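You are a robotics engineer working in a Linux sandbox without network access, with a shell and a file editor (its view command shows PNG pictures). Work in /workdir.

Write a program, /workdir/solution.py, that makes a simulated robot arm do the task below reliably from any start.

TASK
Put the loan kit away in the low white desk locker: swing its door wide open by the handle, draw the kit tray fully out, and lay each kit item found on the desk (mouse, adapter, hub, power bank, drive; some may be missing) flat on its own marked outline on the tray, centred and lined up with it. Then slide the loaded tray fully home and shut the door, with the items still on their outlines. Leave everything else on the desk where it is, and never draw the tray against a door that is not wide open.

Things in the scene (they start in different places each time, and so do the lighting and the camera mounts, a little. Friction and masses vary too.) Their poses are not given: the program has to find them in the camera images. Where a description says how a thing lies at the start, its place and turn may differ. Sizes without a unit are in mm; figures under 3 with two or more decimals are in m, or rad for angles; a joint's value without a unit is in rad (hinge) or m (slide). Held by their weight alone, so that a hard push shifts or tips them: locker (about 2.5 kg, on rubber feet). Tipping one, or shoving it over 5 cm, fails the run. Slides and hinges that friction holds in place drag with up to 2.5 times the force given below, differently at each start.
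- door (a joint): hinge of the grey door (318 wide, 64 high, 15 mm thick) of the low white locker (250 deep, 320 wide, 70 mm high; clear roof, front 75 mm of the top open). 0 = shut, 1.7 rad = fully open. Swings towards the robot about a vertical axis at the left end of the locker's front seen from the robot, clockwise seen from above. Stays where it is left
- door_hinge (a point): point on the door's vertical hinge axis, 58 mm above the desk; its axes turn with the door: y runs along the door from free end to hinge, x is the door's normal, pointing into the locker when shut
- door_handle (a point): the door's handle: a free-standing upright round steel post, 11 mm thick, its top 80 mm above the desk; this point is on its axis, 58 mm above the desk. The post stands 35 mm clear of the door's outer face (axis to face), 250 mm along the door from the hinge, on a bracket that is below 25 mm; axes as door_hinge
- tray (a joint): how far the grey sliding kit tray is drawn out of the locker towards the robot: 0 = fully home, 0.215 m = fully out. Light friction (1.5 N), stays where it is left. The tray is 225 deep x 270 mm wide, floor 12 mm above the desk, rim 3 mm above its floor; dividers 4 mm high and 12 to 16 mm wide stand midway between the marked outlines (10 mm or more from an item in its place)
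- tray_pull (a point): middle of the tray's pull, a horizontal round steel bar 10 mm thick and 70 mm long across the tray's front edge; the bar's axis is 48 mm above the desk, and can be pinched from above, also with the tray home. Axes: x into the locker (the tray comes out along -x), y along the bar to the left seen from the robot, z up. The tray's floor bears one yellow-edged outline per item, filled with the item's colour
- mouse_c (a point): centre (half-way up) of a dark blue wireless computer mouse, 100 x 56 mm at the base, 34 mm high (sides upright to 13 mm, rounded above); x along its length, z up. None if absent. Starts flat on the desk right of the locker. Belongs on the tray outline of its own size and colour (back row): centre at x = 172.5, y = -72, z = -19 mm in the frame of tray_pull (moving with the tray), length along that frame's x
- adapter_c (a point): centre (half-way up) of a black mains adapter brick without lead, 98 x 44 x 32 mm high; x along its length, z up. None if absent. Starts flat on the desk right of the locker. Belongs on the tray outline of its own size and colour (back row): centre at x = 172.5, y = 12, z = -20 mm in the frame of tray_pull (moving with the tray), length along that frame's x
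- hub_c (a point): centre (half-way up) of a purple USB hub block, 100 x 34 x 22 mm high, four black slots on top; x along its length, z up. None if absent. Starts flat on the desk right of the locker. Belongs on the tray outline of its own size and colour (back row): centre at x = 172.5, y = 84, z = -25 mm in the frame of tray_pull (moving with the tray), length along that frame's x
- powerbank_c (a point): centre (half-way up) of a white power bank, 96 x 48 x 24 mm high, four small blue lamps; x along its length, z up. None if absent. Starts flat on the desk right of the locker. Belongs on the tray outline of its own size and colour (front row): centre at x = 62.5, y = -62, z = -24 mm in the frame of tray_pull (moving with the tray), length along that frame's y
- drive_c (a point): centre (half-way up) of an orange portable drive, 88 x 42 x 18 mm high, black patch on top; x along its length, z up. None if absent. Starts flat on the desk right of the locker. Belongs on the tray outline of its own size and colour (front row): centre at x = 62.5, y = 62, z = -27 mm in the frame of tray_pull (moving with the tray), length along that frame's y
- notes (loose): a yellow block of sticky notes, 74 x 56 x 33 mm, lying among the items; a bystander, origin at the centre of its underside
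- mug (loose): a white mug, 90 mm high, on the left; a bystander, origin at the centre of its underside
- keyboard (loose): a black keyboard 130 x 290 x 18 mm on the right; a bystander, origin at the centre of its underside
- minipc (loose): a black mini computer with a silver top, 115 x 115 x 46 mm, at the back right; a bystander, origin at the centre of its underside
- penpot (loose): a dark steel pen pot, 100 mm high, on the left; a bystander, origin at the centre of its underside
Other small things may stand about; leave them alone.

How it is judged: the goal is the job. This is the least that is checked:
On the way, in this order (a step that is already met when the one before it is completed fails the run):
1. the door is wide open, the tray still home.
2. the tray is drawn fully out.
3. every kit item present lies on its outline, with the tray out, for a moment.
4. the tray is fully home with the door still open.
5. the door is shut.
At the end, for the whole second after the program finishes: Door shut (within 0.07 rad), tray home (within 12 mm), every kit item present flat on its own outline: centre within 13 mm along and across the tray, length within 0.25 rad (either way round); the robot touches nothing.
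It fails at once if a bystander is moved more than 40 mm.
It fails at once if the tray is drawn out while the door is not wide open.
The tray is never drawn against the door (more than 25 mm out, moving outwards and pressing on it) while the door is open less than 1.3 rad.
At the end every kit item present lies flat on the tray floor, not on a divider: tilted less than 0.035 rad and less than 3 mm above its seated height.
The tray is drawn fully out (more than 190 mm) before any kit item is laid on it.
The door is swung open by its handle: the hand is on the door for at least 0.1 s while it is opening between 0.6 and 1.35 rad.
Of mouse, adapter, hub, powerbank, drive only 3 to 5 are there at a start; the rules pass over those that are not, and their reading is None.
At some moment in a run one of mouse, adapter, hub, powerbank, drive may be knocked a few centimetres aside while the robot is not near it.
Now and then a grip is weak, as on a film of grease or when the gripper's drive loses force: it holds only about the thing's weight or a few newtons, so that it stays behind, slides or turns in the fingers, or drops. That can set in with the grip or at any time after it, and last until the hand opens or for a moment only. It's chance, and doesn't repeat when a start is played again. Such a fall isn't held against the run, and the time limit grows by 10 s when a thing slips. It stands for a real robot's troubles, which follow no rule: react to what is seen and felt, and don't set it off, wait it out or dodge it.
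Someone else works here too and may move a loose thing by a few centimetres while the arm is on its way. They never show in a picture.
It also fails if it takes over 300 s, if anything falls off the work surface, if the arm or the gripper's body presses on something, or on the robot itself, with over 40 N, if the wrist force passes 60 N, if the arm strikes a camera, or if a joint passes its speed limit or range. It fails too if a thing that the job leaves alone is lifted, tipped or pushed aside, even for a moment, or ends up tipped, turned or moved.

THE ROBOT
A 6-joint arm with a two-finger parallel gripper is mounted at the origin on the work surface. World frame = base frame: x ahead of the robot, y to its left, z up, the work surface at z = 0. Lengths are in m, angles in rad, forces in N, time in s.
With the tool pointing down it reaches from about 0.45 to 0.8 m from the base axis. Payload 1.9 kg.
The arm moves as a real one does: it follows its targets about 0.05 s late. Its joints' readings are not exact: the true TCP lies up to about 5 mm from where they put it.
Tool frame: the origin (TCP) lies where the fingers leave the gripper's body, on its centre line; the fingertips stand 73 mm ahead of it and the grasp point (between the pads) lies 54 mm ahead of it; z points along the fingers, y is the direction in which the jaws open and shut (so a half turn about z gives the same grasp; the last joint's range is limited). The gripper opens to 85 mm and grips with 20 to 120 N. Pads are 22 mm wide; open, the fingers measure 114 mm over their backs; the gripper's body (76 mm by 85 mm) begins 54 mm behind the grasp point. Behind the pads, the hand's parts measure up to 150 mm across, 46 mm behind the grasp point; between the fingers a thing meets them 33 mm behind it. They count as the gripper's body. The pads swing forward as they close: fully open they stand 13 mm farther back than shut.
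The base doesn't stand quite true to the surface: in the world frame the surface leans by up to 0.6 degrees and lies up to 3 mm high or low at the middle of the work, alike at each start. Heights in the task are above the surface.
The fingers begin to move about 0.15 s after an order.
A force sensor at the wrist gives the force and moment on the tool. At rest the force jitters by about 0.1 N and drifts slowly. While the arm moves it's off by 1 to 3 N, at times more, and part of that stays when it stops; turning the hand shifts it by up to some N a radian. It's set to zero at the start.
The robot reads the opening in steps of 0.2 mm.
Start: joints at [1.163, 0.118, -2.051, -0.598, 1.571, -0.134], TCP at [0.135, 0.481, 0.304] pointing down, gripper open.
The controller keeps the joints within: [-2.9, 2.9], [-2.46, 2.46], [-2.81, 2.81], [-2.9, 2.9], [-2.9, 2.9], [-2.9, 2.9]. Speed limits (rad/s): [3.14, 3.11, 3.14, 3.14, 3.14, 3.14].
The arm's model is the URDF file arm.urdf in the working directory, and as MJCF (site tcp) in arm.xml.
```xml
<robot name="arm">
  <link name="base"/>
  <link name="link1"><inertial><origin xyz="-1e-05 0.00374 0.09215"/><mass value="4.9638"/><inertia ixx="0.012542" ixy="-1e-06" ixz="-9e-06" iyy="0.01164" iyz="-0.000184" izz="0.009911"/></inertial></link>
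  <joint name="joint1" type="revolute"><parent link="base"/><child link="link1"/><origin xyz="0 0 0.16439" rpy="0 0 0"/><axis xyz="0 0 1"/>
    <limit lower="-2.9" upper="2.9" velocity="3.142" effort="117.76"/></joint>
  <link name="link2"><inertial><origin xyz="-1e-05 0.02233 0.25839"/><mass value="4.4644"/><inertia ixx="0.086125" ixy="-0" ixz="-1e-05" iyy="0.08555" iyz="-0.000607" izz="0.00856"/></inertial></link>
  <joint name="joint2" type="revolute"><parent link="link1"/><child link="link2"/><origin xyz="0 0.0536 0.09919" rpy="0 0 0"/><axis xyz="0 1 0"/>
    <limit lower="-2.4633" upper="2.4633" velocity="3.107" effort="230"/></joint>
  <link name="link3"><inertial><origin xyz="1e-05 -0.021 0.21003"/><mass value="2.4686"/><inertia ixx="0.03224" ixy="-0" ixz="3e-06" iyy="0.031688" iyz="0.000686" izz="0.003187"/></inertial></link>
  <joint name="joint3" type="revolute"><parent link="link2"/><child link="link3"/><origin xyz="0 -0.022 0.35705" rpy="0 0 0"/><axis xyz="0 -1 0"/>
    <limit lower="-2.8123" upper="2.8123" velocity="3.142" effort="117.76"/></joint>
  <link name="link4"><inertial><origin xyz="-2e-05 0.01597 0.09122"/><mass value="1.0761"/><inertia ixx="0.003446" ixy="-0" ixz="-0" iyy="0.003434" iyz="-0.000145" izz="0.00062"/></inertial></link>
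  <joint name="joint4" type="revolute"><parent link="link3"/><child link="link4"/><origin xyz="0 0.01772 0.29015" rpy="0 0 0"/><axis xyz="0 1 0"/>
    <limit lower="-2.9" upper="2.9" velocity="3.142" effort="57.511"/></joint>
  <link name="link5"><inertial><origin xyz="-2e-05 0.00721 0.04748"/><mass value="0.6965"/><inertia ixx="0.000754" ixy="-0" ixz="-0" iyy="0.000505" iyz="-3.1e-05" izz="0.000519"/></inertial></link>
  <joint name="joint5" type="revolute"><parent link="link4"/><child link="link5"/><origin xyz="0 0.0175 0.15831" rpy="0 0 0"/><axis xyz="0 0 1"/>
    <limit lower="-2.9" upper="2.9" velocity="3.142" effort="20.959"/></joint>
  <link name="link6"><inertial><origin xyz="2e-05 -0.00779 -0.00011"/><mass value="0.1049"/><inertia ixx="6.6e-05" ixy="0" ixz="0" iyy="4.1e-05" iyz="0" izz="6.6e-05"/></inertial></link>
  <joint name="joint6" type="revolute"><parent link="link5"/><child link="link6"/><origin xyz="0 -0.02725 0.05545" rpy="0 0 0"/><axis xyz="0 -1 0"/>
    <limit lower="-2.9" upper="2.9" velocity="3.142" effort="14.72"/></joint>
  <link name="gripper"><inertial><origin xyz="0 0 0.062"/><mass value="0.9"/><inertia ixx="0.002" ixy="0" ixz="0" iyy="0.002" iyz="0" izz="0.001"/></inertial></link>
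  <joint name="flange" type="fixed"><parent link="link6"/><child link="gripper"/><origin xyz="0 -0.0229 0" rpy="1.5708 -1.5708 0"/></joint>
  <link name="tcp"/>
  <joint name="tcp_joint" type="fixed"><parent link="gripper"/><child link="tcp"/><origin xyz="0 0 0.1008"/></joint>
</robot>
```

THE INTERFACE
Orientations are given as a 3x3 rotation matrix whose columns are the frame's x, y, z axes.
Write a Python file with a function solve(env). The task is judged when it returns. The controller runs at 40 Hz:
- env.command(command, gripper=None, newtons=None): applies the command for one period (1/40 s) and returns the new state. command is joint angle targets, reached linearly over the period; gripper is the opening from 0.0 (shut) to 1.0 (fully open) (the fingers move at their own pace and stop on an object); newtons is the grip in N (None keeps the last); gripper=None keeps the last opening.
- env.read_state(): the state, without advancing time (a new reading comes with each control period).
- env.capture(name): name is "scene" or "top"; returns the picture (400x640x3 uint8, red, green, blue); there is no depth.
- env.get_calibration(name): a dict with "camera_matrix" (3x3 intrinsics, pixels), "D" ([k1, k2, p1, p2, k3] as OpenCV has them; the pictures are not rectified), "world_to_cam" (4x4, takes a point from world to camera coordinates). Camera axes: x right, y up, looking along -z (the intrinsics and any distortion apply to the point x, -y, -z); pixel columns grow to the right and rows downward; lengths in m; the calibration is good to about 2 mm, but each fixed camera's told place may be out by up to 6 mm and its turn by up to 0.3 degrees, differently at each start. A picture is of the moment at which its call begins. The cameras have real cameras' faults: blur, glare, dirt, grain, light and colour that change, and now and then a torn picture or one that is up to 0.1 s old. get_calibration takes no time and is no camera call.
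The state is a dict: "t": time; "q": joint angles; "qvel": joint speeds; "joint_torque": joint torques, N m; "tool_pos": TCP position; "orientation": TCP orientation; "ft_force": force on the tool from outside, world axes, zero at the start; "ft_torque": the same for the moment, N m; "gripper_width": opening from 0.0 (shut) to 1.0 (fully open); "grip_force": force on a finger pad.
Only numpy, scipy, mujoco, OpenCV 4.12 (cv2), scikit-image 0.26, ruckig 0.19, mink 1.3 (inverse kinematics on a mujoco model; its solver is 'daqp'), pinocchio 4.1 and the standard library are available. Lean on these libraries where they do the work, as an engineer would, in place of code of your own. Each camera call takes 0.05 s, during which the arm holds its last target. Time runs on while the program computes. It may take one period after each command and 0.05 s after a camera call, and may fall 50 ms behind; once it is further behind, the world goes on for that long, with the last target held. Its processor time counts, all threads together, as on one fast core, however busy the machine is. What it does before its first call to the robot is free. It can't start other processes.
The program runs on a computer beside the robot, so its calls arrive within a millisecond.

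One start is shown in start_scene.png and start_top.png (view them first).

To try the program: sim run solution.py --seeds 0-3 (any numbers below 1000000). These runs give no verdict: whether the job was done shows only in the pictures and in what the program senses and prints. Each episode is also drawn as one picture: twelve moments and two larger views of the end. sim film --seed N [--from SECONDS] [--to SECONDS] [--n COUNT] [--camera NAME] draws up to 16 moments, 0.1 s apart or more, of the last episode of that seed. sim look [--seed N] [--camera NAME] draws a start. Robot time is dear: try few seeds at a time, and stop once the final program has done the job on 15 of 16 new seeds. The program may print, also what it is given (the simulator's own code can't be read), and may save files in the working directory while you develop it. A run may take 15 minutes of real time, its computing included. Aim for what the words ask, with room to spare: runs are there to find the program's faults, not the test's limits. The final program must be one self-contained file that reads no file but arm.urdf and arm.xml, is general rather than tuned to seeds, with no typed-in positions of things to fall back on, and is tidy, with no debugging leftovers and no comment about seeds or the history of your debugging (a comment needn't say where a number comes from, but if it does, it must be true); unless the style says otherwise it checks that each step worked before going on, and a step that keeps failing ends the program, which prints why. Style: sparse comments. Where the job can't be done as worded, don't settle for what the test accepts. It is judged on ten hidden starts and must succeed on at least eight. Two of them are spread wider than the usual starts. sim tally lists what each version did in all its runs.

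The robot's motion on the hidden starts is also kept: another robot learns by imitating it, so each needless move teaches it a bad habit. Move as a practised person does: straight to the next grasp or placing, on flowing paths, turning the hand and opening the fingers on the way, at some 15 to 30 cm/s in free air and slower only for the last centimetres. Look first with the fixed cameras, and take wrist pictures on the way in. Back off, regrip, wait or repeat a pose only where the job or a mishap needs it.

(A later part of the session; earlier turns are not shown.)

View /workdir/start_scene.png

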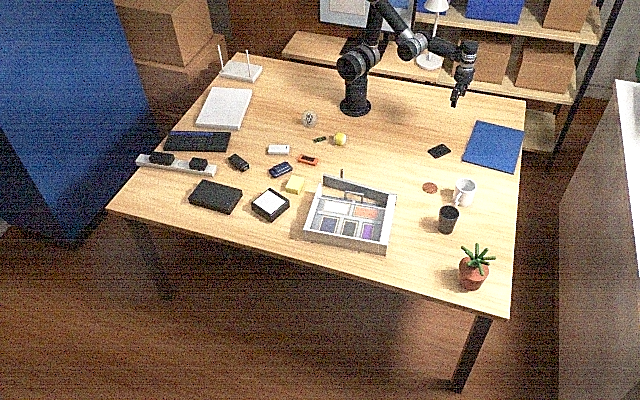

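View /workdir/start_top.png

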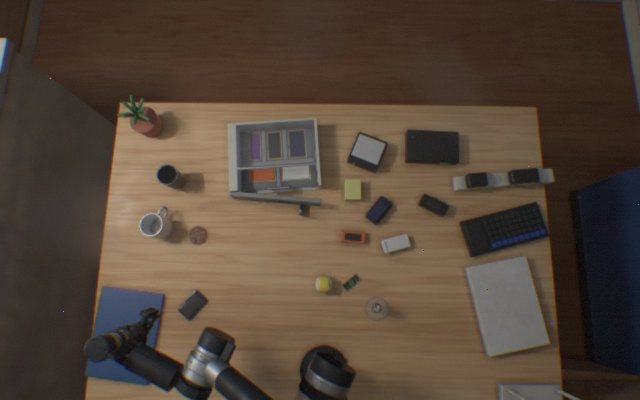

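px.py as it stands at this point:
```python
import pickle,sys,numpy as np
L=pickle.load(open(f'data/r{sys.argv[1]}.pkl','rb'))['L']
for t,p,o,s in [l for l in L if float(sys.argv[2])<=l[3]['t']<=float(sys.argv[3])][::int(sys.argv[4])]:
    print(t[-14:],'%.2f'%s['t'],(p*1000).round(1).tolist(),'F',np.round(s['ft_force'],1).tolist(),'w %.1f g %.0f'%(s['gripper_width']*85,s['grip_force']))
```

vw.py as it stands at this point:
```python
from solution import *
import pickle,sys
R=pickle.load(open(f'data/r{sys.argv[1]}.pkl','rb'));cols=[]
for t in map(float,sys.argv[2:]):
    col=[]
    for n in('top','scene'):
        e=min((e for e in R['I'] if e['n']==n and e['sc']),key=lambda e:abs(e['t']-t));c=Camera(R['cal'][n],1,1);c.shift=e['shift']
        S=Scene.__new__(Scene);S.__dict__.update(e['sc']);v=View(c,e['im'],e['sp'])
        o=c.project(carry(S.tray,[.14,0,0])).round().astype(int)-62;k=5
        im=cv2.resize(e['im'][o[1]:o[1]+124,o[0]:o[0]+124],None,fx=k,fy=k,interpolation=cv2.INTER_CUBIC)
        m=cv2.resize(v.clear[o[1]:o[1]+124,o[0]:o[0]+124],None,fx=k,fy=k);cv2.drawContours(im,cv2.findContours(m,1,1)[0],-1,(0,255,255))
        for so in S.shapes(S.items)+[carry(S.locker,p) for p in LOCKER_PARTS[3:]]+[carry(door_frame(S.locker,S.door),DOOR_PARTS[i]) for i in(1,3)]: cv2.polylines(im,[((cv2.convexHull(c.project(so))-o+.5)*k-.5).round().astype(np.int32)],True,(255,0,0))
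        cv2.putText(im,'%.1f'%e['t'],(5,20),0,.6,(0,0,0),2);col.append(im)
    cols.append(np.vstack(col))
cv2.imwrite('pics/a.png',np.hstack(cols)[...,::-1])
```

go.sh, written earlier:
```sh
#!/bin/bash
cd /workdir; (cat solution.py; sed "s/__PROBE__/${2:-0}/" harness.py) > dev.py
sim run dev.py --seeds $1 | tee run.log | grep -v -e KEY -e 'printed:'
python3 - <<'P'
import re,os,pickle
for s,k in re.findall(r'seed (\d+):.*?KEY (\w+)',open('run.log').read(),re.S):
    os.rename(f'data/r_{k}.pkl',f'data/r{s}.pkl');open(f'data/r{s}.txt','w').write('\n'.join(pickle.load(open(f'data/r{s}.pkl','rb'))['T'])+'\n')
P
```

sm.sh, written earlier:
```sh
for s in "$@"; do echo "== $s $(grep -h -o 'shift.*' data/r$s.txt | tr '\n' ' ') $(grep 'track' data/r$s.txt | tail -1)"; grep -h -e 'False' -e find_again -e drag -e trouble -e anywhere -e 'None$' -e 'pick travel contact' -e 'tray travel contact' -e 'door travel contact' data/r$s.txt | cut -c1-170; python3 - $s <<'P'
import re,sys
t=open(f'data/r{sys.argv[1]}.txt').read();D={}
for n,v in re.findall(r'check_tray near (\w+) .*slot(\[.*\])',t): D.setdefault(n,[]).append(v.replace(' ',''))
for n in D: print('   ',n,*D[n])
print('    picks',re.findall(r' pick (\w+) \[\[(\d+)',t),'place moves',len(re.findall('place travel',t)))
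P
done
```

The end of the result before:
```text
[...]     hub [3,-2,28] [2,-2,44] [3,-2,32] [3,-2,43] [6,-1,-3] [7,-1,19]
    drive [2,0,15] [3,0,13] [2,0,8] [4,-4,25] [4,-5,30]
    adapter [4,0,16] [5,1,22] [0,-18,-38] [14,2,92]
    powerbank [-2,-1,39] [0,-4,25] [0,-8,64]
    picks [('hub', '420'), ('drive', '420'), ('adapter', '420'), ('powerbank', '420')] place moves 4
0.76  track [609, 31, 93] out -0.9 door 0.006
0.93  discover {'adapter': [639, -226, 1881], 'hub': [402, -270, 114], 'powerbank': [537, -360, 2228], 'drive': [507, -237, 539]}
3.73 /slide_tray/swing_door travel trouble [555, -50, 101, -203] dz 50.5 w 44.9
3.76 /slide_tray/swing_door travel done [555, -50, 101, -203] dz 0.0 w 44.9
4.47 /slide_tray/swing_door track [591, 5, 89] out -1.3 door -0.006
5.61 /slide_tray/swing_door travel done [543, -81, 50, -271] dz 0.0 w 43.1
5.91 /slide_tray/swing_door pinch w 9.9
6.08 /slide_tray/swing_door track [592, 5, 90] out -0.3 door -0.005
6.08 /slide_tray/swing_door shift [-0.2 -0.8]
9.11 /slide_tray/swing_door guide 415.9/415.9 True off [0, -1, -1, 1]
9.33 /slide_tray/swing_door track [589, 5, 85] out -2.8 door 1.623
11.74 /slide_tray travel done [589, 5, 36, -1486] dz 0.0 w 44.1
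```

```bash
cd /workdir; sed -n '9,26p' data/r10.txt; awk '$1>35 && $1<50' data/r10.txt; python3 px.py 10 45 46.05 2;  python3 vw.py 10 14.4 39.7 45.4
```

View /workdir/pics/a.png

```text
7.85 /slide_tray/swing_door shift [-0.9 -0. ]
10.28 /slide_tray travel done [654, 94, 36, -1494] dz 0.0 w 44.1
10.58 /slide_tray pinch w 8.7
12.56 /slide_tray guide 213.0/215.0 True off [0, -1, -2, 0]
12.78 /slide_tray track [655, 95, 69] out 211.4 door 1.641
12.78 /slide_tray shift [-2.4 -0.2]
12.82  near mouse 2 [(0.85, 0.77)] [425, -340, 1467]
12.82  near powerbank 2 [(0.86, 0.82)] [395, -192, 2904]
12.82  near drive 2 [(0.81, 0.78)] [598, -203, 158]
12.89 /pick near drive 1 [(0.6, 0.44)] [602, -205, 172]
14.39 /pick/travel near drive 1 [(0.5, 0.24), (0.36, 0.13)] [622, -201, 2003]
14.49 /pick travel trouble [592, -191, 85, -2923] dz 78.0 w 66.0
14.59  pick drive [[420, 0, 0, 7, 66]] False w 66.0
14.59  near mouse 2 [(0.76, 0.66)] [425, -339, 1468]
14.59  near powerbank 2 [(0.55, 0.48)] [401, -189, -53]
14.66  near drive 2 [(0.37, 0.19)] None
14.71 /pick near drive 1 [(0.49, 0.24), (0.36, 0.14)] None
15.78 /pick/travel near drive 1 [(0.57, 0.41)] [603, -205, 3330]
35.97 /slide_tray guide 213.1/215.1 True off [0, 4, -1, 0]
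36.19 /slide_tray track [652, 93, 80] out 6.7 door 1.655
38.44 /swing_door travel done [375, 304, 50, -1575] dz 0.0 w 44.9
38.79 /swing_door pinch w 9.9
38.99 /swing_door track [653, 93, 86] out 8.6 door 1.665
38.99 /swing_door/check_tray near drive 2 0 slot[3, -13, 28]
39.29 /swing_door/check_tray near drive 2 0 slot[3, -13, 22]
39.36 /swing_door/check_tray near mouse 2 0 slot[9, -4, -4]
39.36 /swing_door/check_tray near powerbank 2 0 slot[-1, -7, 126]
41.81 /slide_tray travel done [642, 92, 36, -1485] dz 0.0 w 30.0
42.06 /slide_tray pinch w 8.7
43.78 /slide_tray guide 201.0/206.4 True off [0, -2, -2, 0]
44.02 /slide_tray track [653, 94, 76] out 214.9 door 1.647
44.02 /slide_tray shift [2.  0.2]
45.55 /pick travel done [511, 148, 19, -1474] dz 0.0 w 66.0
45.76 /pick track [653, 94, 77] out 213.8 door 1.646
45.78  pick drive [[420, 0, 0, 7, 66]] True w 40.6
46.01 /place travel trouble [511, 148, 23, -1474] dz 6.6 w 8.7
47.91 /place/find_again travel done [493, -84, 140, -1924] dz 0.0 w 54.0
48.38 /place/find_again anywhere drive 2 0 slot[1, 4, 27]
48.38 /place find_again drive [] None w 54.0
48.38  place drive [[420, 0, 0, 7, 66]] None w 54.0
/pick/travel 45.00 [511.0, 148.0, 50.8, -1473.6] F [0.4, 0.0, -1.6] w 66.0 g 0
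/pick/travel 45.05 [511.0, 148.0, 44.6, -1473.6] F [0.5, -0.6, -0.0] w 66.0 g 0
/pick/travel 45.10 [511.0, 148.0, 40.7, -1473.6] F [0.7, -0.1, -2.0] w 66.0 g 0
/pick/travel 45.15 [511.0, 148.0, 37.7, -1473.6] F [0.6, -0.2, -0.6] w 66.0 g 0
/pick/travel 45.20 [511.0, 148.0, 34.7, -1473.6] F [-0.0, -0.1, -0.1] w 66.0 g 0
/pick/travel 45.25 [511.0, 148.0, 31.7, -1473.6] F [0.5, -0.2, 0.0] w 66.0 g 0
/pick/travel 45.30 [511.0, 148.0, 28.7, -1473.6] F [0.6, 0.2, 0.2] w 66.0 g 0
/pick/travel 45.35 [511.0, 148.0, 25.7, -1473.6] F [0.1, -0.0, 1.5] w 66.0 g 0
/pick/travel 45.40 [511.0, 148.0, 22.7, -1473.6] F [0.6, -0.9, -0.2] w 66.0 g 0
/pick/travel 45.45 [511.0, 148.0, 20.1, -1473.6] F [1.3, 0.1, 0.4] w 66.0 g 0
/pick/travel 45.50 [511.0, 148.0, 19.1, -1473.6] F [1.3, -0.6, 0.2] w 66.0 g 0
/pick/travel 45.55 [511.0, 148.0, 19.0, -1473.6] F [1.0, -0.1, -0.1] w 66.0 g 0
/place/travel 45.81 [511.0, 148.0, 19.0, -1473.6] F [-0.2, -0.0, 0.1] w 36.6 g 0
/place/travel 45.86 [511.0, 148.0, 19.8, -1473.6] F [1.7, 0.2, 3.7] w 29.2 g 5
/place/travel 45.91 [511.0, 148.0, 21.2, -1473.6] F [1.1, 0.1, 7.8] w 21.9 g 12
/place/travel 45.96 [511.0, 148.0, 22.4, -1473.6] F [1.3, 0.4, 5.2] w 14.5 g 11
/place/travel 46.01 [511.0, 148.0, 22.6, -1473.6] F [-1.0, -0.1, 4.3] w 8.7 g 20
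```

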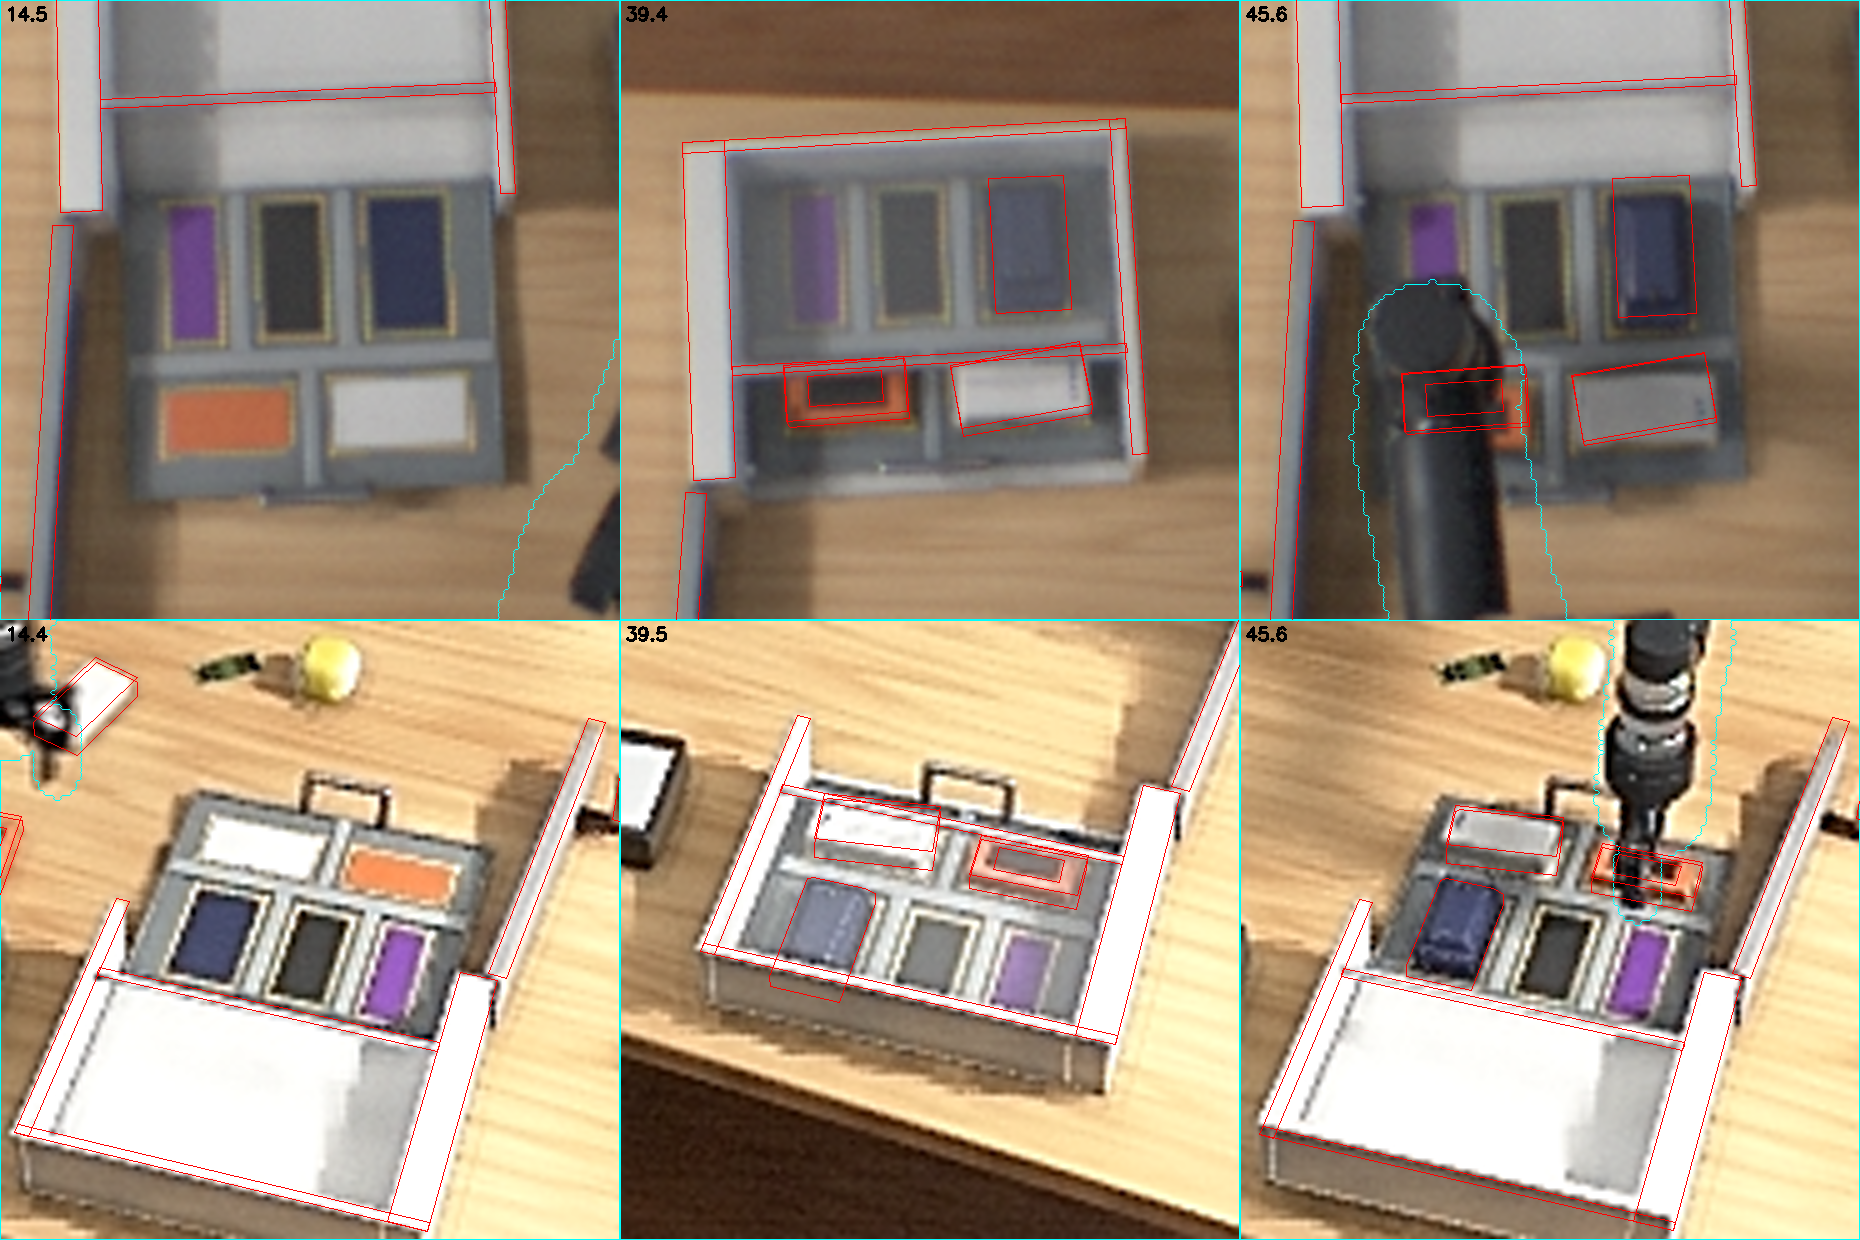

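```bash
cd /workdir && cat -n solution.py | sed -n 1,560p
```

```bash
cd /workdir && cat -n solution.py | sed -n '561,1200p'
```

```bash
cd /workdir && cat harness.py go.sh ed.py sm.sh t12.py; sim tally | tail -40
```

```text
     1	"""Puts the loan kit away in the desk locker, using two fixed cameras and the wrist force sensor."""
     2	from collections import namedtuple
     3	from functools import lru_cache
     4	from itertools import islice
     5	
     6	import cv2
     7	import mink
     8	import mujoco
     9	import numpy as np
    10	import ruckig
    11	
    12	cv2.setNumThreads(1)
    13	DT = 1 / 40
    14	DESK_PLANE = np.array([0.0025, 0.007, -0.0023])
    15	
    16	# Planar poses are (x, y, yaw). Slots are in the pull's frame and tints in the channels of View.image. An item seen
    17	# more than its slack (along, across) off its outline is laid again; dark ones blend with their shadows and get more.
    18	Kind = namedtuple("Kind", "length width height slot tint slack")
    19	KIT = {
    20	    "mouse": Kind(0.100, 0.056, 0.034, (0.1725, -0.072, 0), (52, -12, -16), (0.012, 0.009)),
    21	    "adapter": Kind(0.098, 0.044, 0.032, (0.1725, 0.012, 0), (34, -3, -20), (0.015, 0.018)),
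    22	    "hub": Kind(0.100, 0.034, 0.022, (0.1725, 0.084, 0), (47, -38, -8), (0.010, 0.009)),
    23	    "powerbank": Kind(0.096, 0.048, 0.024, (0.0625, -0.062, np.pi / 2), (35, -3, 8), (0.010, 0.009)),
    24	    "drive": Kind(0.088, 0.042, 0.018, (0.0625, 0.062, np.pi / 2), (-21, -10, -6), (0.010, 0.009)),
    25	}
    26	
    27	# The locker's frame is that of the pull with the tray home.
    28	HINGE = np.array([-0.0135, 0.169])
    29	HANDLE = np.array([-0.0425, -0.250])
    30	DOOR_RADIUS = np.linalg.norm(HANDLE)
    31	DOOR_OPEN, TRAY_OUT = 1.7, 0.215
    32	DOOR_SPAN = (-0.0075, 0.0075, -0.318, 0)
    33	FLOOR_Z, PULL_Z, DOOR_Z, ROOF_Z, POST_Z = 0.012, 0.048, 0.066, 0.070, 0.080
    34	
    35	
    36	class Failure(Exception):
    37	    pass
    38	
    39	
    40	def rot(angle):
    41	    c, s = np.cos(angle), np.sin(angle)
    42	    return np.array([[c, -s], [s, c]])
    43	
    44	
    45	def wrap(angle, period=np.pi):
    46	    return (angle + period / 2) % period - period / 2
    47	
    48	
    49	def ramp(value, rounding):
    50	    return rounding * np.logaddexp(0, value / rounding)
    51	
    52	
    53	def star(*distances):
    54	    """No shift, and shifts (x, y, 0) by each distance in eight directions."""
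    55	    return [np.zeros(3)] + [np.append(d * rot(k * np.pi / 4)[:, 0], 0) for d in distances for k in range(8)]
    56	
    57	
    58	def compose(frame, pose):
    59	    return np.append(frame[:2] + rot(frame[2]) @ pose[:2], frame[2] + pose[2])
    60	
    61	
    62	def relative(frame, pose):
    63	    return np.append(rot(-frame[2]) @ (pose[:2] - frame[:2]), wrap(pose[2] - frame[2]))
    64	
    65	
    66	def carry(frame, points):
    67	    points = np.array(points, float)
    68	    points[..., :2] = points[..., :2] @ rot(frame[2]).T + frame[:2]
    69	    return points
    70	
    71	
    72	def block(x0, x1, y0, y1, *heights):
    73	    return np.array([(x, y, z) for z in heights for x, y in ((x0, y0), (x1, y0), (x1, y1), (x0, y1))])
    74	
    75	
    76	def slab(length, width, *heights):
    77	    return block(-length / 2, length / 2, -width / 2, width / 2, *heights)
    78	
    79	
    80	# Shapes are lists of convex solids, each of one colour, painted in order.
    81	
    82	def item_shape(name, pose, z, growth=(0, 0)):
    83	    length, width, height = KIT[name][:3]
    84	    tiers = [(0, 0.013), (0.014, 0.026), (0.034, height)] if name == "mouse" else [(0, 0.7 * height), (0.009, height)]
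    85	    parts = [np.vstack([slab(length - inset, width - inset, z + level) for inset, level in [(0, 0)] + tiers])]
    86	    if name in ("powerbank", "drive"):
    87	        parts.append(slab(length, width, z + height))
    88	    if name == "drive":
    89	        parts.append(slab(0.054, 0.023, z + height))
    90	    return [carry(pose, part * (1 + growth[0] / length, 1 + growth[1] / width, 1)) for part in parts]
    91	
    92	
    93	def shadow(solid, slant):
    94	    ground = solid[:, 2].min()
    95	    return np.column_stack([solid[:, :2] + (solid[:, 2:] - ground) * slant, np.full(len(solid), ground)])
    96	
    97	
    98	TRAY_PARTS = [block(0.007, 0.232, -0.135, 0.135, 0.006, FLOOR_Z + 0.002)]
    99	TRAY_PARTS += [carry(np.array(k.slot), slab(k.length + edge, k.width + edge, FLOOR_Z))
   100	               for k in KIT.values() for edge in (0.010, 0.002)]
   101	TRAY_PARTS += [block(*span, FLOOR_Z + 0.004) for span in (
   102	    (0.097, 0.113, -0.130, 0.130), (0.113, 0.228, 0.0445, 0.0565),
   103	    (0.113, 0.228, -0.033, -0.021), (0.010, 0.097, -0.004, 0.008))]
   104	TRAY_PARTS.append(block(-0.004, 0.004, -0.038, 0.038, PULL_Z - 0.003, PULL_Z + 0.003))
   105	WALLS = [(0.237, 0.245, -0.150, 0.170), (-0.005, 0.245, -0.150, -0.139), (-0.005, 0.245, 0.140, 0.170)]
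   106	LOCKER_FLOOR = block(0.007, 0.245, -0.150, 0.170, 0.005)
   107	LOCKER_TOPS = [block(*wall, ROOF_Z) for wall in WALLS] + [block(0.070, 0.076, -0.140, 0.140, ROOF_Z - 0.003, ROOF_Z)]
   108	LOCKER_PARTS = [block(*wall, 0, ROOF_Z) for wall in WALLS] + LOCKER_TOPS
   109	DOOR_PARTS = [block(HANDLE[0] - 0.007, -0.007, HANDLE[1] - 0.007, HANDLE[1] + 0.007, 0.012, 0.024),
   110	              block(HANDLE[0] - 0.005, HANDLE[0] + 0.005, HANDLE[1] - 0.005, HANDLE[1] + 0.005, 0.024, POST_Z),
   111	              block(*DOOR_SPAN, 0.002, DOOR_Z), block(*DOOR_SPAN, DOOR_Z)]
   112	
   113	
   114	def tray_frame(locker, out):
   115	    return compose(locker, np.array([-out, 0, 0]))
   116	
   117	
   118	def door_frame(locker, angle):
   119	    return compose(locker, np.append(HINGE, -angle))
   120	
   121	
   122	def locker_shape(locker, out=0.0, door=None, cargo=()):
   123	    """The locker with its tray and door; the cargo is solids in the tray's frame."""
   124	    shape = [carry(locker, LOCKER_FLOOR)]
   125	    shape += [carry(tray_frame(locker, out), part) for part in (*TRAY_PARTS, *cargo)]
   126	    shape += [carry(locker, part) for part in LOCKER_PARTS]
   127	    if door is not None:
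   128	        shape += [carry(door_frame(locker, door), part) for part in DOOR_PARTS]
   129	    return shape
   130	
   131	
   132	class Camera:
   133	    def __init__(self, calibration, blur, weight):
   134	        self.matrix, self.distortion = calibration["camera_matrix"], calibration["D"]
   135	        self.transform = calibration["world_to_cam"]
   136	        self.eye = np.linalg.inv(self.transform)[:3, 3]
   137	        self.blur, self.weight = blur, weight
   138	        self.shift = np.zeros(3)  # where this camera puts a point, less where the arm does
   139	
   140	    def local(self, points):
   141	        points = points + self.shift
   142	        points[..., 2] += points[..., :2] @ DESK_PLANE[:2] + DESK_PLANE[2]
   143	        return points @ self.transform[:3, :3].T + self.transform[:3, 3]
   144	
   145	    def project(self, points):
   146	        p = self.local(points)
   147	        x, y = -p[..., 0] / p[..., 2], p[..., 1] / p[..., 2]
   148	        k1, k2, p1, p2, k3 = self.distortion
   149	        r = x * x + y * y
   150	        radial = 1 + r * (k1 + r * (k2 + r * k3))
   151	        u = x * radial + 2 * p1 * x * y + p2 * (r + 2 * x * x)
   152	        v = y * radial + 2 * p2 * x * y + p1 * (r + 2 * y * y)
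   153	        m = self.matrix
   154	        return np.stack([m[0, 0] * u + m[0, 2], m[1, 1] * v + m[1, 2]], -1).astype(np.float32)
   155	
   156	
   157	class Patch:
   158	    """The unhidden pixels around a shape, to be explained by painted solids whose colours are free."""
   159	
   160	    def __init__(self, view, shape, margin, behind=(), usable=1):
   161	        self.camera = view.camera
   162	        outline = cv2.convexHull(self.camera.project(np.vstack(shape))).round().astype(np.int32)
   163	        mask = np.zeros(view.clear.shape, np.uint8)
   164	        cv2.fillConvexPoly(mask, outline, 1)
   165	        cv2.polylines(mask, [outline], True, 1, 2 * margin)
   166	        found = cv2.findNonZero(mask & view.clear & usable)
   167	        u, v = np.zeros((2, 0), int) if found is None else found[::1 if len(found) < 5000 else 3, 0].T
   168	        self.pixels = np.stack([u, v, np.ones_like(u)]).astype(np.float32)
   169	        self.colours = view.image[v, u]
   170	        self.ground = self.pixels.copy()
   171	        self.ground[:2] = (self.ground[:2] - outline.mean(0).T) / 50
   172	        self.ground = self.paint(self.ground, [cover for cover in map(self.cover, behind) if cover.sum() > 2])
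   173	
   174	    def cover(self, solid):
   175	        corners = cv2.convexHull(self.camera.project(solid))[:, 0]
   176	        edges = np.concatenate([corners[1:], corners[:1]]) - corners
   177	        inward = edges[:, ::-1] * np.float32([-1, 1]) / (np.hypot(*edges.T)[:, None] * self.camera.blur + 1e-6)
   178	        depth = np.column_stack([inward, -(inward * corners).sum(1)]) @ self.pixels
   179	        return 0.5 + 0.5 * np.tanh(np.maximum(depth.min(0), -5))
   180	
   181	    @staticmethod
   182	    def paint(layers, covers):
   183	        rows, free = [], np.ones(layers.shape[1], np.float32)
   184	        for cover in reversed(covers):
   185	            rows.append(cover * free)
   186	            free = free - rows[-1]
   187	        return np.vstack([layers * free] + rows[::-1])
   188	
   189	    def residual(self, shape):
   190	        layers = self.paint(self.ground, [self.cover(solid) for solid in shape]).astype(float)
   191	        return self.camera.weight * unexplained(layers, self.colours).ravel()
   192	
   193	
   194	class TrayPatch(Patch):
   195	    """Pixels explained as the picture of the empty tray, a shadow, and an item of roughly its outline's colour."""
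   196	    SCALE = np.array([1, 1, 2])
   197	
   198	    def __init__(self, view, blank, usable, shape, shadows, colour):
   199	        super().__init__(view, shape, 10, usable=usable)
   200	        u, v, _ = self.pixels.astype(int)
   201	        self.blank, self.colours, self.colour = (c * self.SCALE for c in (blank[v, u], self.colours, colour))
   202	        self.shade = np.max([np.zeros(len(u))] + [self.cover(solid) for solid in shadows], 0)
   203	
   204	    def residual(self, shape):
   205	        shade, *parts = [self.cover(solid) for solid in shape] or [self.shade]
   206	        layers = self.paint(self.ground, [np.maximum(shade, self.shade)] + parts).astype(float)
   207	        body, count = len(self.ground) + 1, len(self.colours)
   208	        target = self.colours - self.blank * (1 - layers[body:].sum(0))[:, None]
   209	        if parts:
   210	            layers = np.column_stack([layers, 8 * np.eye(len(layers))[body]])
   211	            target = np.vstack([target, 8 * self.colour])
   212	        error = unexplained(layers, target)
   213	        error[:count] /= (1 + np.square(error[:count]).sum(1, keepdims=True) / 150) ** 0.25
   214	        return self.camera.weight * error.ravel()
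   215	
   216	
   217	def unexplained(layers, colours):
   218	    palette = np.linalg.solve(layers @ layers.T + 0.01 * np.eye(len(layers)), layers @ colours)
   219	    return layers.T @ palette - colours
   220	
   221	
   222	def cost(patches, shape):
   223	    return np.square(misfit(patches, shape)).sum()
   224	
   225	
   226	def misfit(patches, shape):
   227	    return np.concatenate([patch.residual(shape) for patch in patches])
   228	
   229	
   230	def fit(patches, build, start, steps, stiffness=0.01, rounds=6):
   231	    """Gauss-Newton fit of a shape's parameters. Each step moves it about 1 mm; stiffness ties it to the start."""
   232	    def error(offset):
   233	        return np.append(misfit(patches, build(start + offset * steps)), offset * stiffness)
   234	
   235	    offset = np.zeros(len(steps))
   236	    for _ in range(rounds):
   237	        now = error(offset)
   238	        slope = np.array([2 * (error(offset + unit / 2) - now) for unit in np.eye(len(steps))])
   239	        change = -np.linalg.solve(slope @ slope.T, slope @ now)
   240	        offset += np.clip(1.3 * change, -4, 4)
   241	        if np.abs(change).max() < 0.15:
   242	            break
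   243	    return start + offset * steps
   244	
   245	
   246	CELL = 0.004
   247	STENCIL = 21
   248	TURNS = np.arange(0, np.pi, np.pi / 18)
   249	CHANNELS = 100 * np.float32([[-1, 0, 1], [-0.5, 1, -0.5], [0.1, 0.1, 0.1]])
   250	
   251	
   252	def grid(x0, x1, y0, y1, z, border=0, cell=CELL):
   253	    x, y = (np.arange(-border, round((b - a) / cell) + border + 1) * cell + a for a, b in ((x0, x1), (y0, y1)))
   254	    return np.stack(np.broadcast_arrays(x[:, None], y, z), -1)
   255	
   256	
   257	def within(points, frame, x0, x1, y0, y1):
   258	    local = (points[..., :2] - frame[:2]) @ rot(frame[2])
   259	    return (x0 <= local[..., 0]) & (local[..., 0] <= x1) & (y0 <= local[..., 1]) & (local[..., 1] <= y1)
   260	
   261	
   262	def tints(rgb):
   263	    return cv2.transform(cv2.log(rgb + 30), CHANNELS)
   264	
   265	
   266	def surprise(difference, darker):
   267	    """How unlikely, from 0 to 1, a difference in tint is when it may be `darker` by so much."""
   268	    shade = difference[..., 2] - np.clip(difference[..., 2], -darker, 2)
   269	    return np.minimum((difference[..., 0] / 26) ** 2 + (difference[..., 1] / 18) ** 2 + (shade / 4) ** 2, 1)
   270	
   271	
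   272	class View:
   273	    """A picture as two hue channels and a weak brightness channel, all relative to the desk, so shadows count little."""
   274	
   275	    def __init__(self, camera, picture, arm_spheres):
   276	        self.camera = camera
   277	        self.image = tints(cv2.GaussianBlur(picture.astype(np.float32), (5, 5), 0.7))
   278	        desk = np.median(self.sample(self.image, grid(0.1, 0.8, -0.5, 0.6, 0)[::5, ::5]), (0, 1))
   279	        desk[0] = min(desk[0], -27)  # an overexposed desk loses its hue
   280	        self.image -= desk
   281	        self.clear = np.ones(picture.shape[:2], np.uint8)
   282	        centres, radii = arm_spheres[:, :3], arm_spheres[:, 3]
   283	        radii = radii * camera.matrix[0, 0] / -camera.local(centres)[:, 2]
   284	        for (u, v), radius in zip(camera.project(centres), radii):
   285	            cv2.circle(self.clear, (round(u), round(v)), round(radius), 0, -1)
   286	
   287	    def sample(self, layer, points):
   288	        return cv2.remap(layer, self.camera.project(points), None, cv2.INTER_LINEAR)
   289	
   290	    def clear_of(self, solids):
   291	        """The pixels that neither the arm nor the solids cover."""
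   292	        mask = self.clear.copy()
   293	        for solid in solids:
   294	            outline = cv2.convexHull(self.camera.project(solid)).round().astype(np.int32)
   295	            cv2.fillConvexPoly(mask, outline, 0)
   296	            cv2.polylines(mask, [outline], True, 0, 2)
   297	        return mask
   298	
   299	    def likeness(self, name, points):
   300	        colours, tint = self.sample(self.image, points) * np.float32([1, 1, 2]), np.multiply(KIT[name].tint, [1, 1, 2])
< truncated lines 301-319 >
...9	    for turn in TURNS:
   320	        masks = [silhouette(solid, -axis[:2] / axis[2], CELL, STENCIL)
   321	                 for solid in item_shape(name, np.array([0, 0, turn]), -FLOOR_Z, (0.002, 0.002))]
   322	        inside = cv2.erode(masks[0], cv2.getStructuringElement(cv2.MORPH_CROSS, (3, 3)))
   323	        if name == "drive":
   324	            inside *= masks[-1] < 0.1
   325	        ring = cv2.dilate(masks[0], None, iterations=3) - cv2.dilate(masks[0], None)
   326	        result.append(inside / inside.sum() - ring / ring.sum())
   327	    return result
   328	
   329	
   330	class Scene:
   331	    """What is known of the desk: the locker's pose, its two joints and the items' poses."""
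   332	
   333	    def __init__(self, views):
   334	        self.door, self.out, self.items = 0.0, 0.0, {}
   335	        self.slant = np.zeros(2)  # how far shadows fall per unit of height
   336	        self.blanks = {}
   337	        self.find_locker(views)
   338	        self.track(views, doors=np.arange(0, 0.6, 0.025))
   339	        self.discover(views)
   340	        if not self.items:
   341	            raise Failure("no kit item is to be seen")
   342	        self.find_slant(views[0])
   343	        self.keep_blank(views)
   344	
   345	    @property
   346	    def stage(self):
   347	        return "out" if self.out > TRAY_OUT / 2 else "open" if self.door > DOOR_OPEN / 2 else "shut"
   348	
   349	    @property
   350	    def tray(self):
   351	        return tray_frame(self.locker, self.out)
   352	
   353	    def slot(self, name):
   354	        return compose(self.tray, np.array(KIT[name].slot))
   355	
   356	    def support(self, pose):
   357	        x, y, _ = relative(self.locker, pose)
   358	        if 0 < x + self.out < 0.235 and abs(y) < 0.137:
   359	            return FLOOR_Z
   360	        return ROOF_Z if 0.070 < x < 0.245 and -0.150 < y < 0.170 else 0.0
   361	
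   362	    def find_locker(self, views):
   363	        points = grid(0.02, 0.23, -0.125, 0.125, FLOOR_Z)
   364	        pattern = np.full(points.shape, (38, 0, -5), np.float32)
   365	        for kind in KIT.values():
   366	            along, across = np.abs((points[..., :2] - kind.slot[:2]) @ rot(kind.slot[2])).transpose(2, 0, 1)
   367	            pattern[(along < kind.length / 2) & (across < kind.width / 2)] = kind.tint
   368	        area, matches = grid(0.35, 1.05, -0.45, 0.60, FLOOR_Z), []
   369	        for yaw in np.arange(-0.6, 0.61, 0.06):
   370	            frame = np.array([0, 0, yaw])
   371	            flat = views[0].sample(views[0].image, carry(frame, area))
   372	            _, score, _, (j, i) = cv2.minMaxLoc(cv2.matchTemplate(
   373	                flat * np.float32([1, 1, 3]), pattern * np.float32([1, 1, 3]), cv2.TM_CCOEFF_NORMED))
   374	            matches.append((score, compose(frame, area[i, j] - points[0, 0])))
   375	        score, pose = max(matches, key=lambda match: match[0])
   376	        if score < 0.4:
   377	            raise Failure("the locker is not to be seen")
   378	
   379	        poses = []
   380	        for view in views:
   381	            patches = [Patch(view, [carry(pose, block(0.02, 0.245, -0.15, 0.17, FLOOR_Z, ROOF_Z))], 4)]
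   382	            starts = [pose + (dx, dy, 0) for dx in np.linspace(-0.02, 0.02, 5) for dy in (-0.01, 0, 0.01)]
   383	            start = min(starts, key=lambda frame: cost(patches, locker_shape(frame)))
   384	            pose = fit(patches, locker_shape, start, [0.001, 0.001, 0.007], rounds=8)
   385	            poses.append(pose)
   386	        centres = [carry(pose, [0.12, 0, 0]) for pose in poses]
   387	        centre = 0.72 * centres[0] + 0.28 * centres[1]
   388	        for view, seen in zip(views, centres):
   389	            view.camera.shift += seen - centre
   390	        self.locker = compose(centre + (0, 0, 0.6 * poses[0][2] + 0.4 * poses[1][2]), np.array([-0.12, 0, 0]))
   391	
   392	    def shapes(self, names):
   393	        return [solid for name in names for solid in item_shape(name, self.items[name], self.support(self.items[name]))]
   394	
   395	    def track(self, views, outs=None, doors=None):
   396	        """Refits the locker's pose and joints, starting from the best of the given joint values."""
   397	        cargo = {name: relative(self.tray, pose) for name, pose in self.items.items() if self.support(pose) == FLOOR_Z}
   398	        solids = [solid for name, pose in cargo.items() for solid in item_shape(name, pose, FLOOR_Z)]
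   399	
   400	        def build(params):
   401	            return locker_shape(params[:3], *params[3:], solids)
   402	
   403	        starts = [np.array([*self.locker, out, door]) for out in ([self.out] if outs is None else outs)
   404	                  for door in ([self.door] if doors is None else doors)]
   405	        sweep = [solid for start in starts[::2] for solid in build(start)]
   406	        patches = [Patch(view, sweep, 4, self.shapes(n for n in self.items if n not in cargo)) for view in views]
   407	        start = min(starts, key=lambda params: cost(patches, build(params)))
   408	        params = fit(patches, build, start, [0.001, 0.001, 0.005, 0.001, 0.004], stiffness=3, rounds=3)
   409	        self.locker, self.out, self.door = params[:3], params[3], params[4]
   410	        self.items.update({name: compose(self.tray, pose) for name, pose in cargo.items()})
   411	
   412	    def displacement(self, views):
   413	        """Roughly how far the locker has been moved since it was last tracked."""
   414	        patches = [Patch(view, [carry(self.locker, block(0.03, 0.245, -0.15, 0.17, 0, ROOF_Z))], 8) for view in views]
   415	        return min(star(0.009, 0.02, 0.033, 0.048), key=lambda shift: cost(patches, locker_shape(self.locker + shift, self.out)))
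   416	
   417	    def relocate(self, views):
   418	        for _ in range(3):
   419	            shift = self.displacement(views)
   420	            if not shift.any():
   421	                break
   422	            self.items = {name: pose + shift * bool(self.support(pose)) for name, pose in self.items.items()}
   423	            self.locker = self.locker + shift
   424	
   425	    def shift(self, cameras, offset):
   426	        """Moves all that the cameras report by the offset at which the arm has felt it."""
   427	        offset = np.append(offset, 0)
   428	        for camera in cameras:
   429	            camera.shift -= offset
   430	        self.locker = self.locker + offset
   431	        self.items = {name: pose + offset for name, pose in self.items.items()}
   432	
   433	    def astray(self, name):
   434	        allowed = np.array(KIT[name].slack) + (0 if self.stage == "out" else (0.005 * np.cos(KIT[name].slot[2]), 0.002))
   435	        return (np.abs(relative(self.slot(name), self.items[name])) > (*allowed, 0.18)).any()
   436	
   437	    def keep_blank(self, views):
   438	        """Keeps the first pictures of each stage, in which the tray is still empty."""
   439	        self.blanks.setdefault(self.stage, [(view, self.tray_pixel(view)) for view in views])
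   440	
   441	    def tray_pixel(self, view):
   442	        return view.camera.project(carry(self.tray, [0.12, 0, FLOOR_Z]))
   443	
   444	    def find_slant(self, view):
   445	        shapes = [item_shape(name, pose, 0, (-0.003, -0.003)) for name, pose in self.items.items()]
   446	        patches = [Patch(view, shape, 12) for shape in shapes]
   447	        slants = [length * rot(turn)[:, 0] for length in (0.5, 0.9, 1.4) for turn in 2 * TURNS]
   448	        self.slant = min(slants, key=lambda slant: sum(
   449	            cost([patch], [shadow(shape[0], slant)] + shape) for patch, shape in zip(patches, shapes)))
   450	
   451	    def shaded(self, name, pose, z, growth=(-0.003, -0.003)):
   452	        shape = item_shape(name, pose, z, growth)
   453	        return [shadow(shape[0], self.slant)] + shape
   454	
   455	    def heights(self, views, name, points):
   456	        """The height of whatever stands at the points, the named item aside."""
   457	        known = self.shapes(self.items) + locker_shape(self.locker, self.out, self.door)
   458	        possible, shown = True, False
   459	        for view in views:
   460	            thing = np.uint8((view.image[..., 0] > 16) | (np.abs(view.image[..., 1]) > 12))
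   461	            open_view = view.clear_of(known)
   462	            possible &= view.sample(thing | 1 - open_view, points) > 0
   463	            shown |= view.sample(cv2.morphologyEx(thing & open_view, cv2.MORPH_OPEN, None), points) > 0
   464	        heights = np.where(possible & shown, 0.044, 0.0)
   465	        boxes = [(self.tray, (0.007, 0.232, -0.135, 0.135), FLOOR_Z + 0.004),
   466	                 (self.tray, (-0.005, 0.005, -0.038, 0.038), PULL_Z + 0.005),
   467	                 (self.locker, (0.070, 0.245, -0.150, 0.170), ROOF_Z),
   468	                 (door_frame(self.locker, self.door), DOOR_SPAN, DOOR_Z)]
   469	        boxes += [(self.locker, wall, ROOF_Z) for wall in WALLS]
   470	        for other, pose in self.items.items():
   471	            length, width, height = KIT[other][:3]
   472	            if other != name:
   473	                boxes.append((pose, (-length / 2, length / 2, -width / 2, width / 2), self.support(pose) + height))
   474	        for frame, span, height in boxes:
   475	            heights = np.maximum(heights, height * within(points, frame, *span))
   476	        return heights
   477	
   478	    def record(self, name, pose):
   479	        if pose is not None:
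   480	            self.items[name] = pose
   481	        return pose is not None
   482	
   483	    def discover(self, views):
   484	        area = (0.22, 0.82, -0.60, self.locker[1] - 0.14, 0.0)
   485	        for name in [name for name in KIT if name not in self.items]:
   486	            pose = self.search(views, name, area, 0.53 if name == "mouse" else 0.42, 4)
   487	            surroundings = grid(-0.06, 0.06, -0.04, 0.04, 0.02)
   488	            if pose is not None and views[0].sample(views[0].clear, carry(pose, surroundings)).all():
   489	                self.items[name] = pose
   490	
   491	    def near(self, views, name, least=0.35):
   492	        x, y, _ = pose = self.items[name]
   493	        if self.support(pose) == FLOOR_Z:
   494	            pose, gain = self.fit_on_tray(self.comparisons(views, name), name, pose)
   495	            return pose if gain > 0 else None
   496	        return self.search(views, name, (x - 0.1, x + 0.1, y - 0.1, y + 0.1, self.support(pose)), least, 2)
   497	
   498	    def anywhere(self, views, name):
   499	        pose = self.search(views, name, (0.22, 0.82, -0.60, self.locker[1] + 0.14, 0.0), 0.5, 4)
   500	        if pose is None:
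   501	            pose = self.search_tray(views, name)
   502	        if pose is None:
   503	            x, y, _ = compose(self.locker, np.array([0.15, 0, 0]))
   504	            pose = self.search(views, name, (x - 0.1, x + 0.1, y - 0.17, y + 0.17, ROOF_Z), 0.55, 2)
   505	        return pose
   506	
   507	    def candidates(self, views, name, maps, points, allowed):
   508	        """Yields the rough poses at which the maps of the points look most like the item, with their scores."""
   509	        inner = (slice(STENCIL, -STENCIL),) * 2
   510	        centres = points[inner][..., :2]
   511	        scores = np.array([[cv2.matchTemplate(np.float32(likeness), stencil, cv2.TM_CCORR)
   512	                            for stencil in stencils(view.camera, name)] for view, likeness in zip(views, maps)])
   513	        scores = (scores.max(0) + scores.mean(0)) / 2 * allowed[inner]
   514	        for other in self.items.keys() - {name}:
   515	            scores[:, np.linalg.norm(centres - self.items[other][:2], axis=-1) < 0.03] = 0
   516	        while True:
   517	            turn, i, j = peak = np.unravel_index(scores.argmax(), scores.shape)
   518	            yield np.append(centres[i, j], TURNS[turn]), scores[peak]
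   519	            scores[:, np.linalg.norm(centres - centres[i, j], axis=-1) < 0.04] = 0
   520	
   521	    def search(self, views, name, area, least, tries):
   522	        """The item's pose in an area (x0, x1, y0, y1, height of the ground) off the tray, or None."""
   523	        points = grid(*area[:4], area[4] + FLOOR_Z, STENCIL)
   524	        allowed = (np.linalg.norm(points, axis=-1) < 0.85) & ~within(points, self.tray, 0, 0.3, -0.135, 0.135)
   525	        maps = [view.likeness(name, points) for view in views]
   526	        best, found = least, None
   527	        for start, score in islice(self.candidates(views, name, maps, points, allowed), tries):
   528	            if score > best:
   529	                pose, quality = self.fit_item(views, name, start, score)
   530	                if quality > best:
   531	                    best, found = quality, pose
   532	        return found
   533	
   534	    def fit_item(self, views, name, start, score):
   535	        """The refined pose, and the score marked down for a wrong size or for explaining little of the picture."""
   536	        z = self.support(start)
   537	
   538	        def build(params):
   539	            shape = self.shaded(name, params, z, params[3:] - 0.004)  # blur makes things look smaller
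   540	            return shape if self.slant.any() else shape[1:]
   541	
   542	        others = locker_shape(self.locker, self.out, self.door) + self.shapes(n for n in self.items if n != name)
   543	        patches = [Patch(view, item_shape(name, start, z), 5, others) for view in views]
   544	        params = fit(patches, build, [*start, 0, 0], [0.001, 0.001, 0.03, 0.002, 0.002], [0.1, 0.1, 0.1, 4, 4])
   545	        explained = max(1 - (1 + cost([patch], build(params))) / (1 + cost([patch], [])) for patch in patches)
   546	        return params[:3], (score - np.abs(params[3:]) @ [6, 12]) * np.sqrt(max(explained, 0))
   547	
   548	    def comparisons(self, views, name):
   549	        """For each view: itself, the empty tray's picture, the pixels fit to compare, and the outline's colour."""
   550	        cover = self.shapes(n for n in self.items if n != name) + [carry(self.locker, p) for p in LOCKER_TOPS]
   551	        fill = carry(self.slot(name), grid(-0.036, 0.004, -0.008, 0.008, FLOOR_Z))
   552	        result = []
   553	        for view, (blank, pixel) in zip(views, self.blanks[self.stage]):
   554	            drift = np.column_stack([np.eye(2), self.tray_pixel(view) - pixel])
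   555	            image, clear = (cv2.warpAffine(layer, drift, layer.shape[1::-1]) for layer in (blank.image, blank.clear))
   556	            back_wall = [carry(self.locker, LOCKER_PARTS[0])] if view.camera.eye[0] > self.locker[0] else []
   557	            colour = np.median(view.sample(image, fill), (0, 1))
   558	            result.append((view, image, clear & view.clear_of(cover + back_wall), colour))
   559	        return result
   560
```

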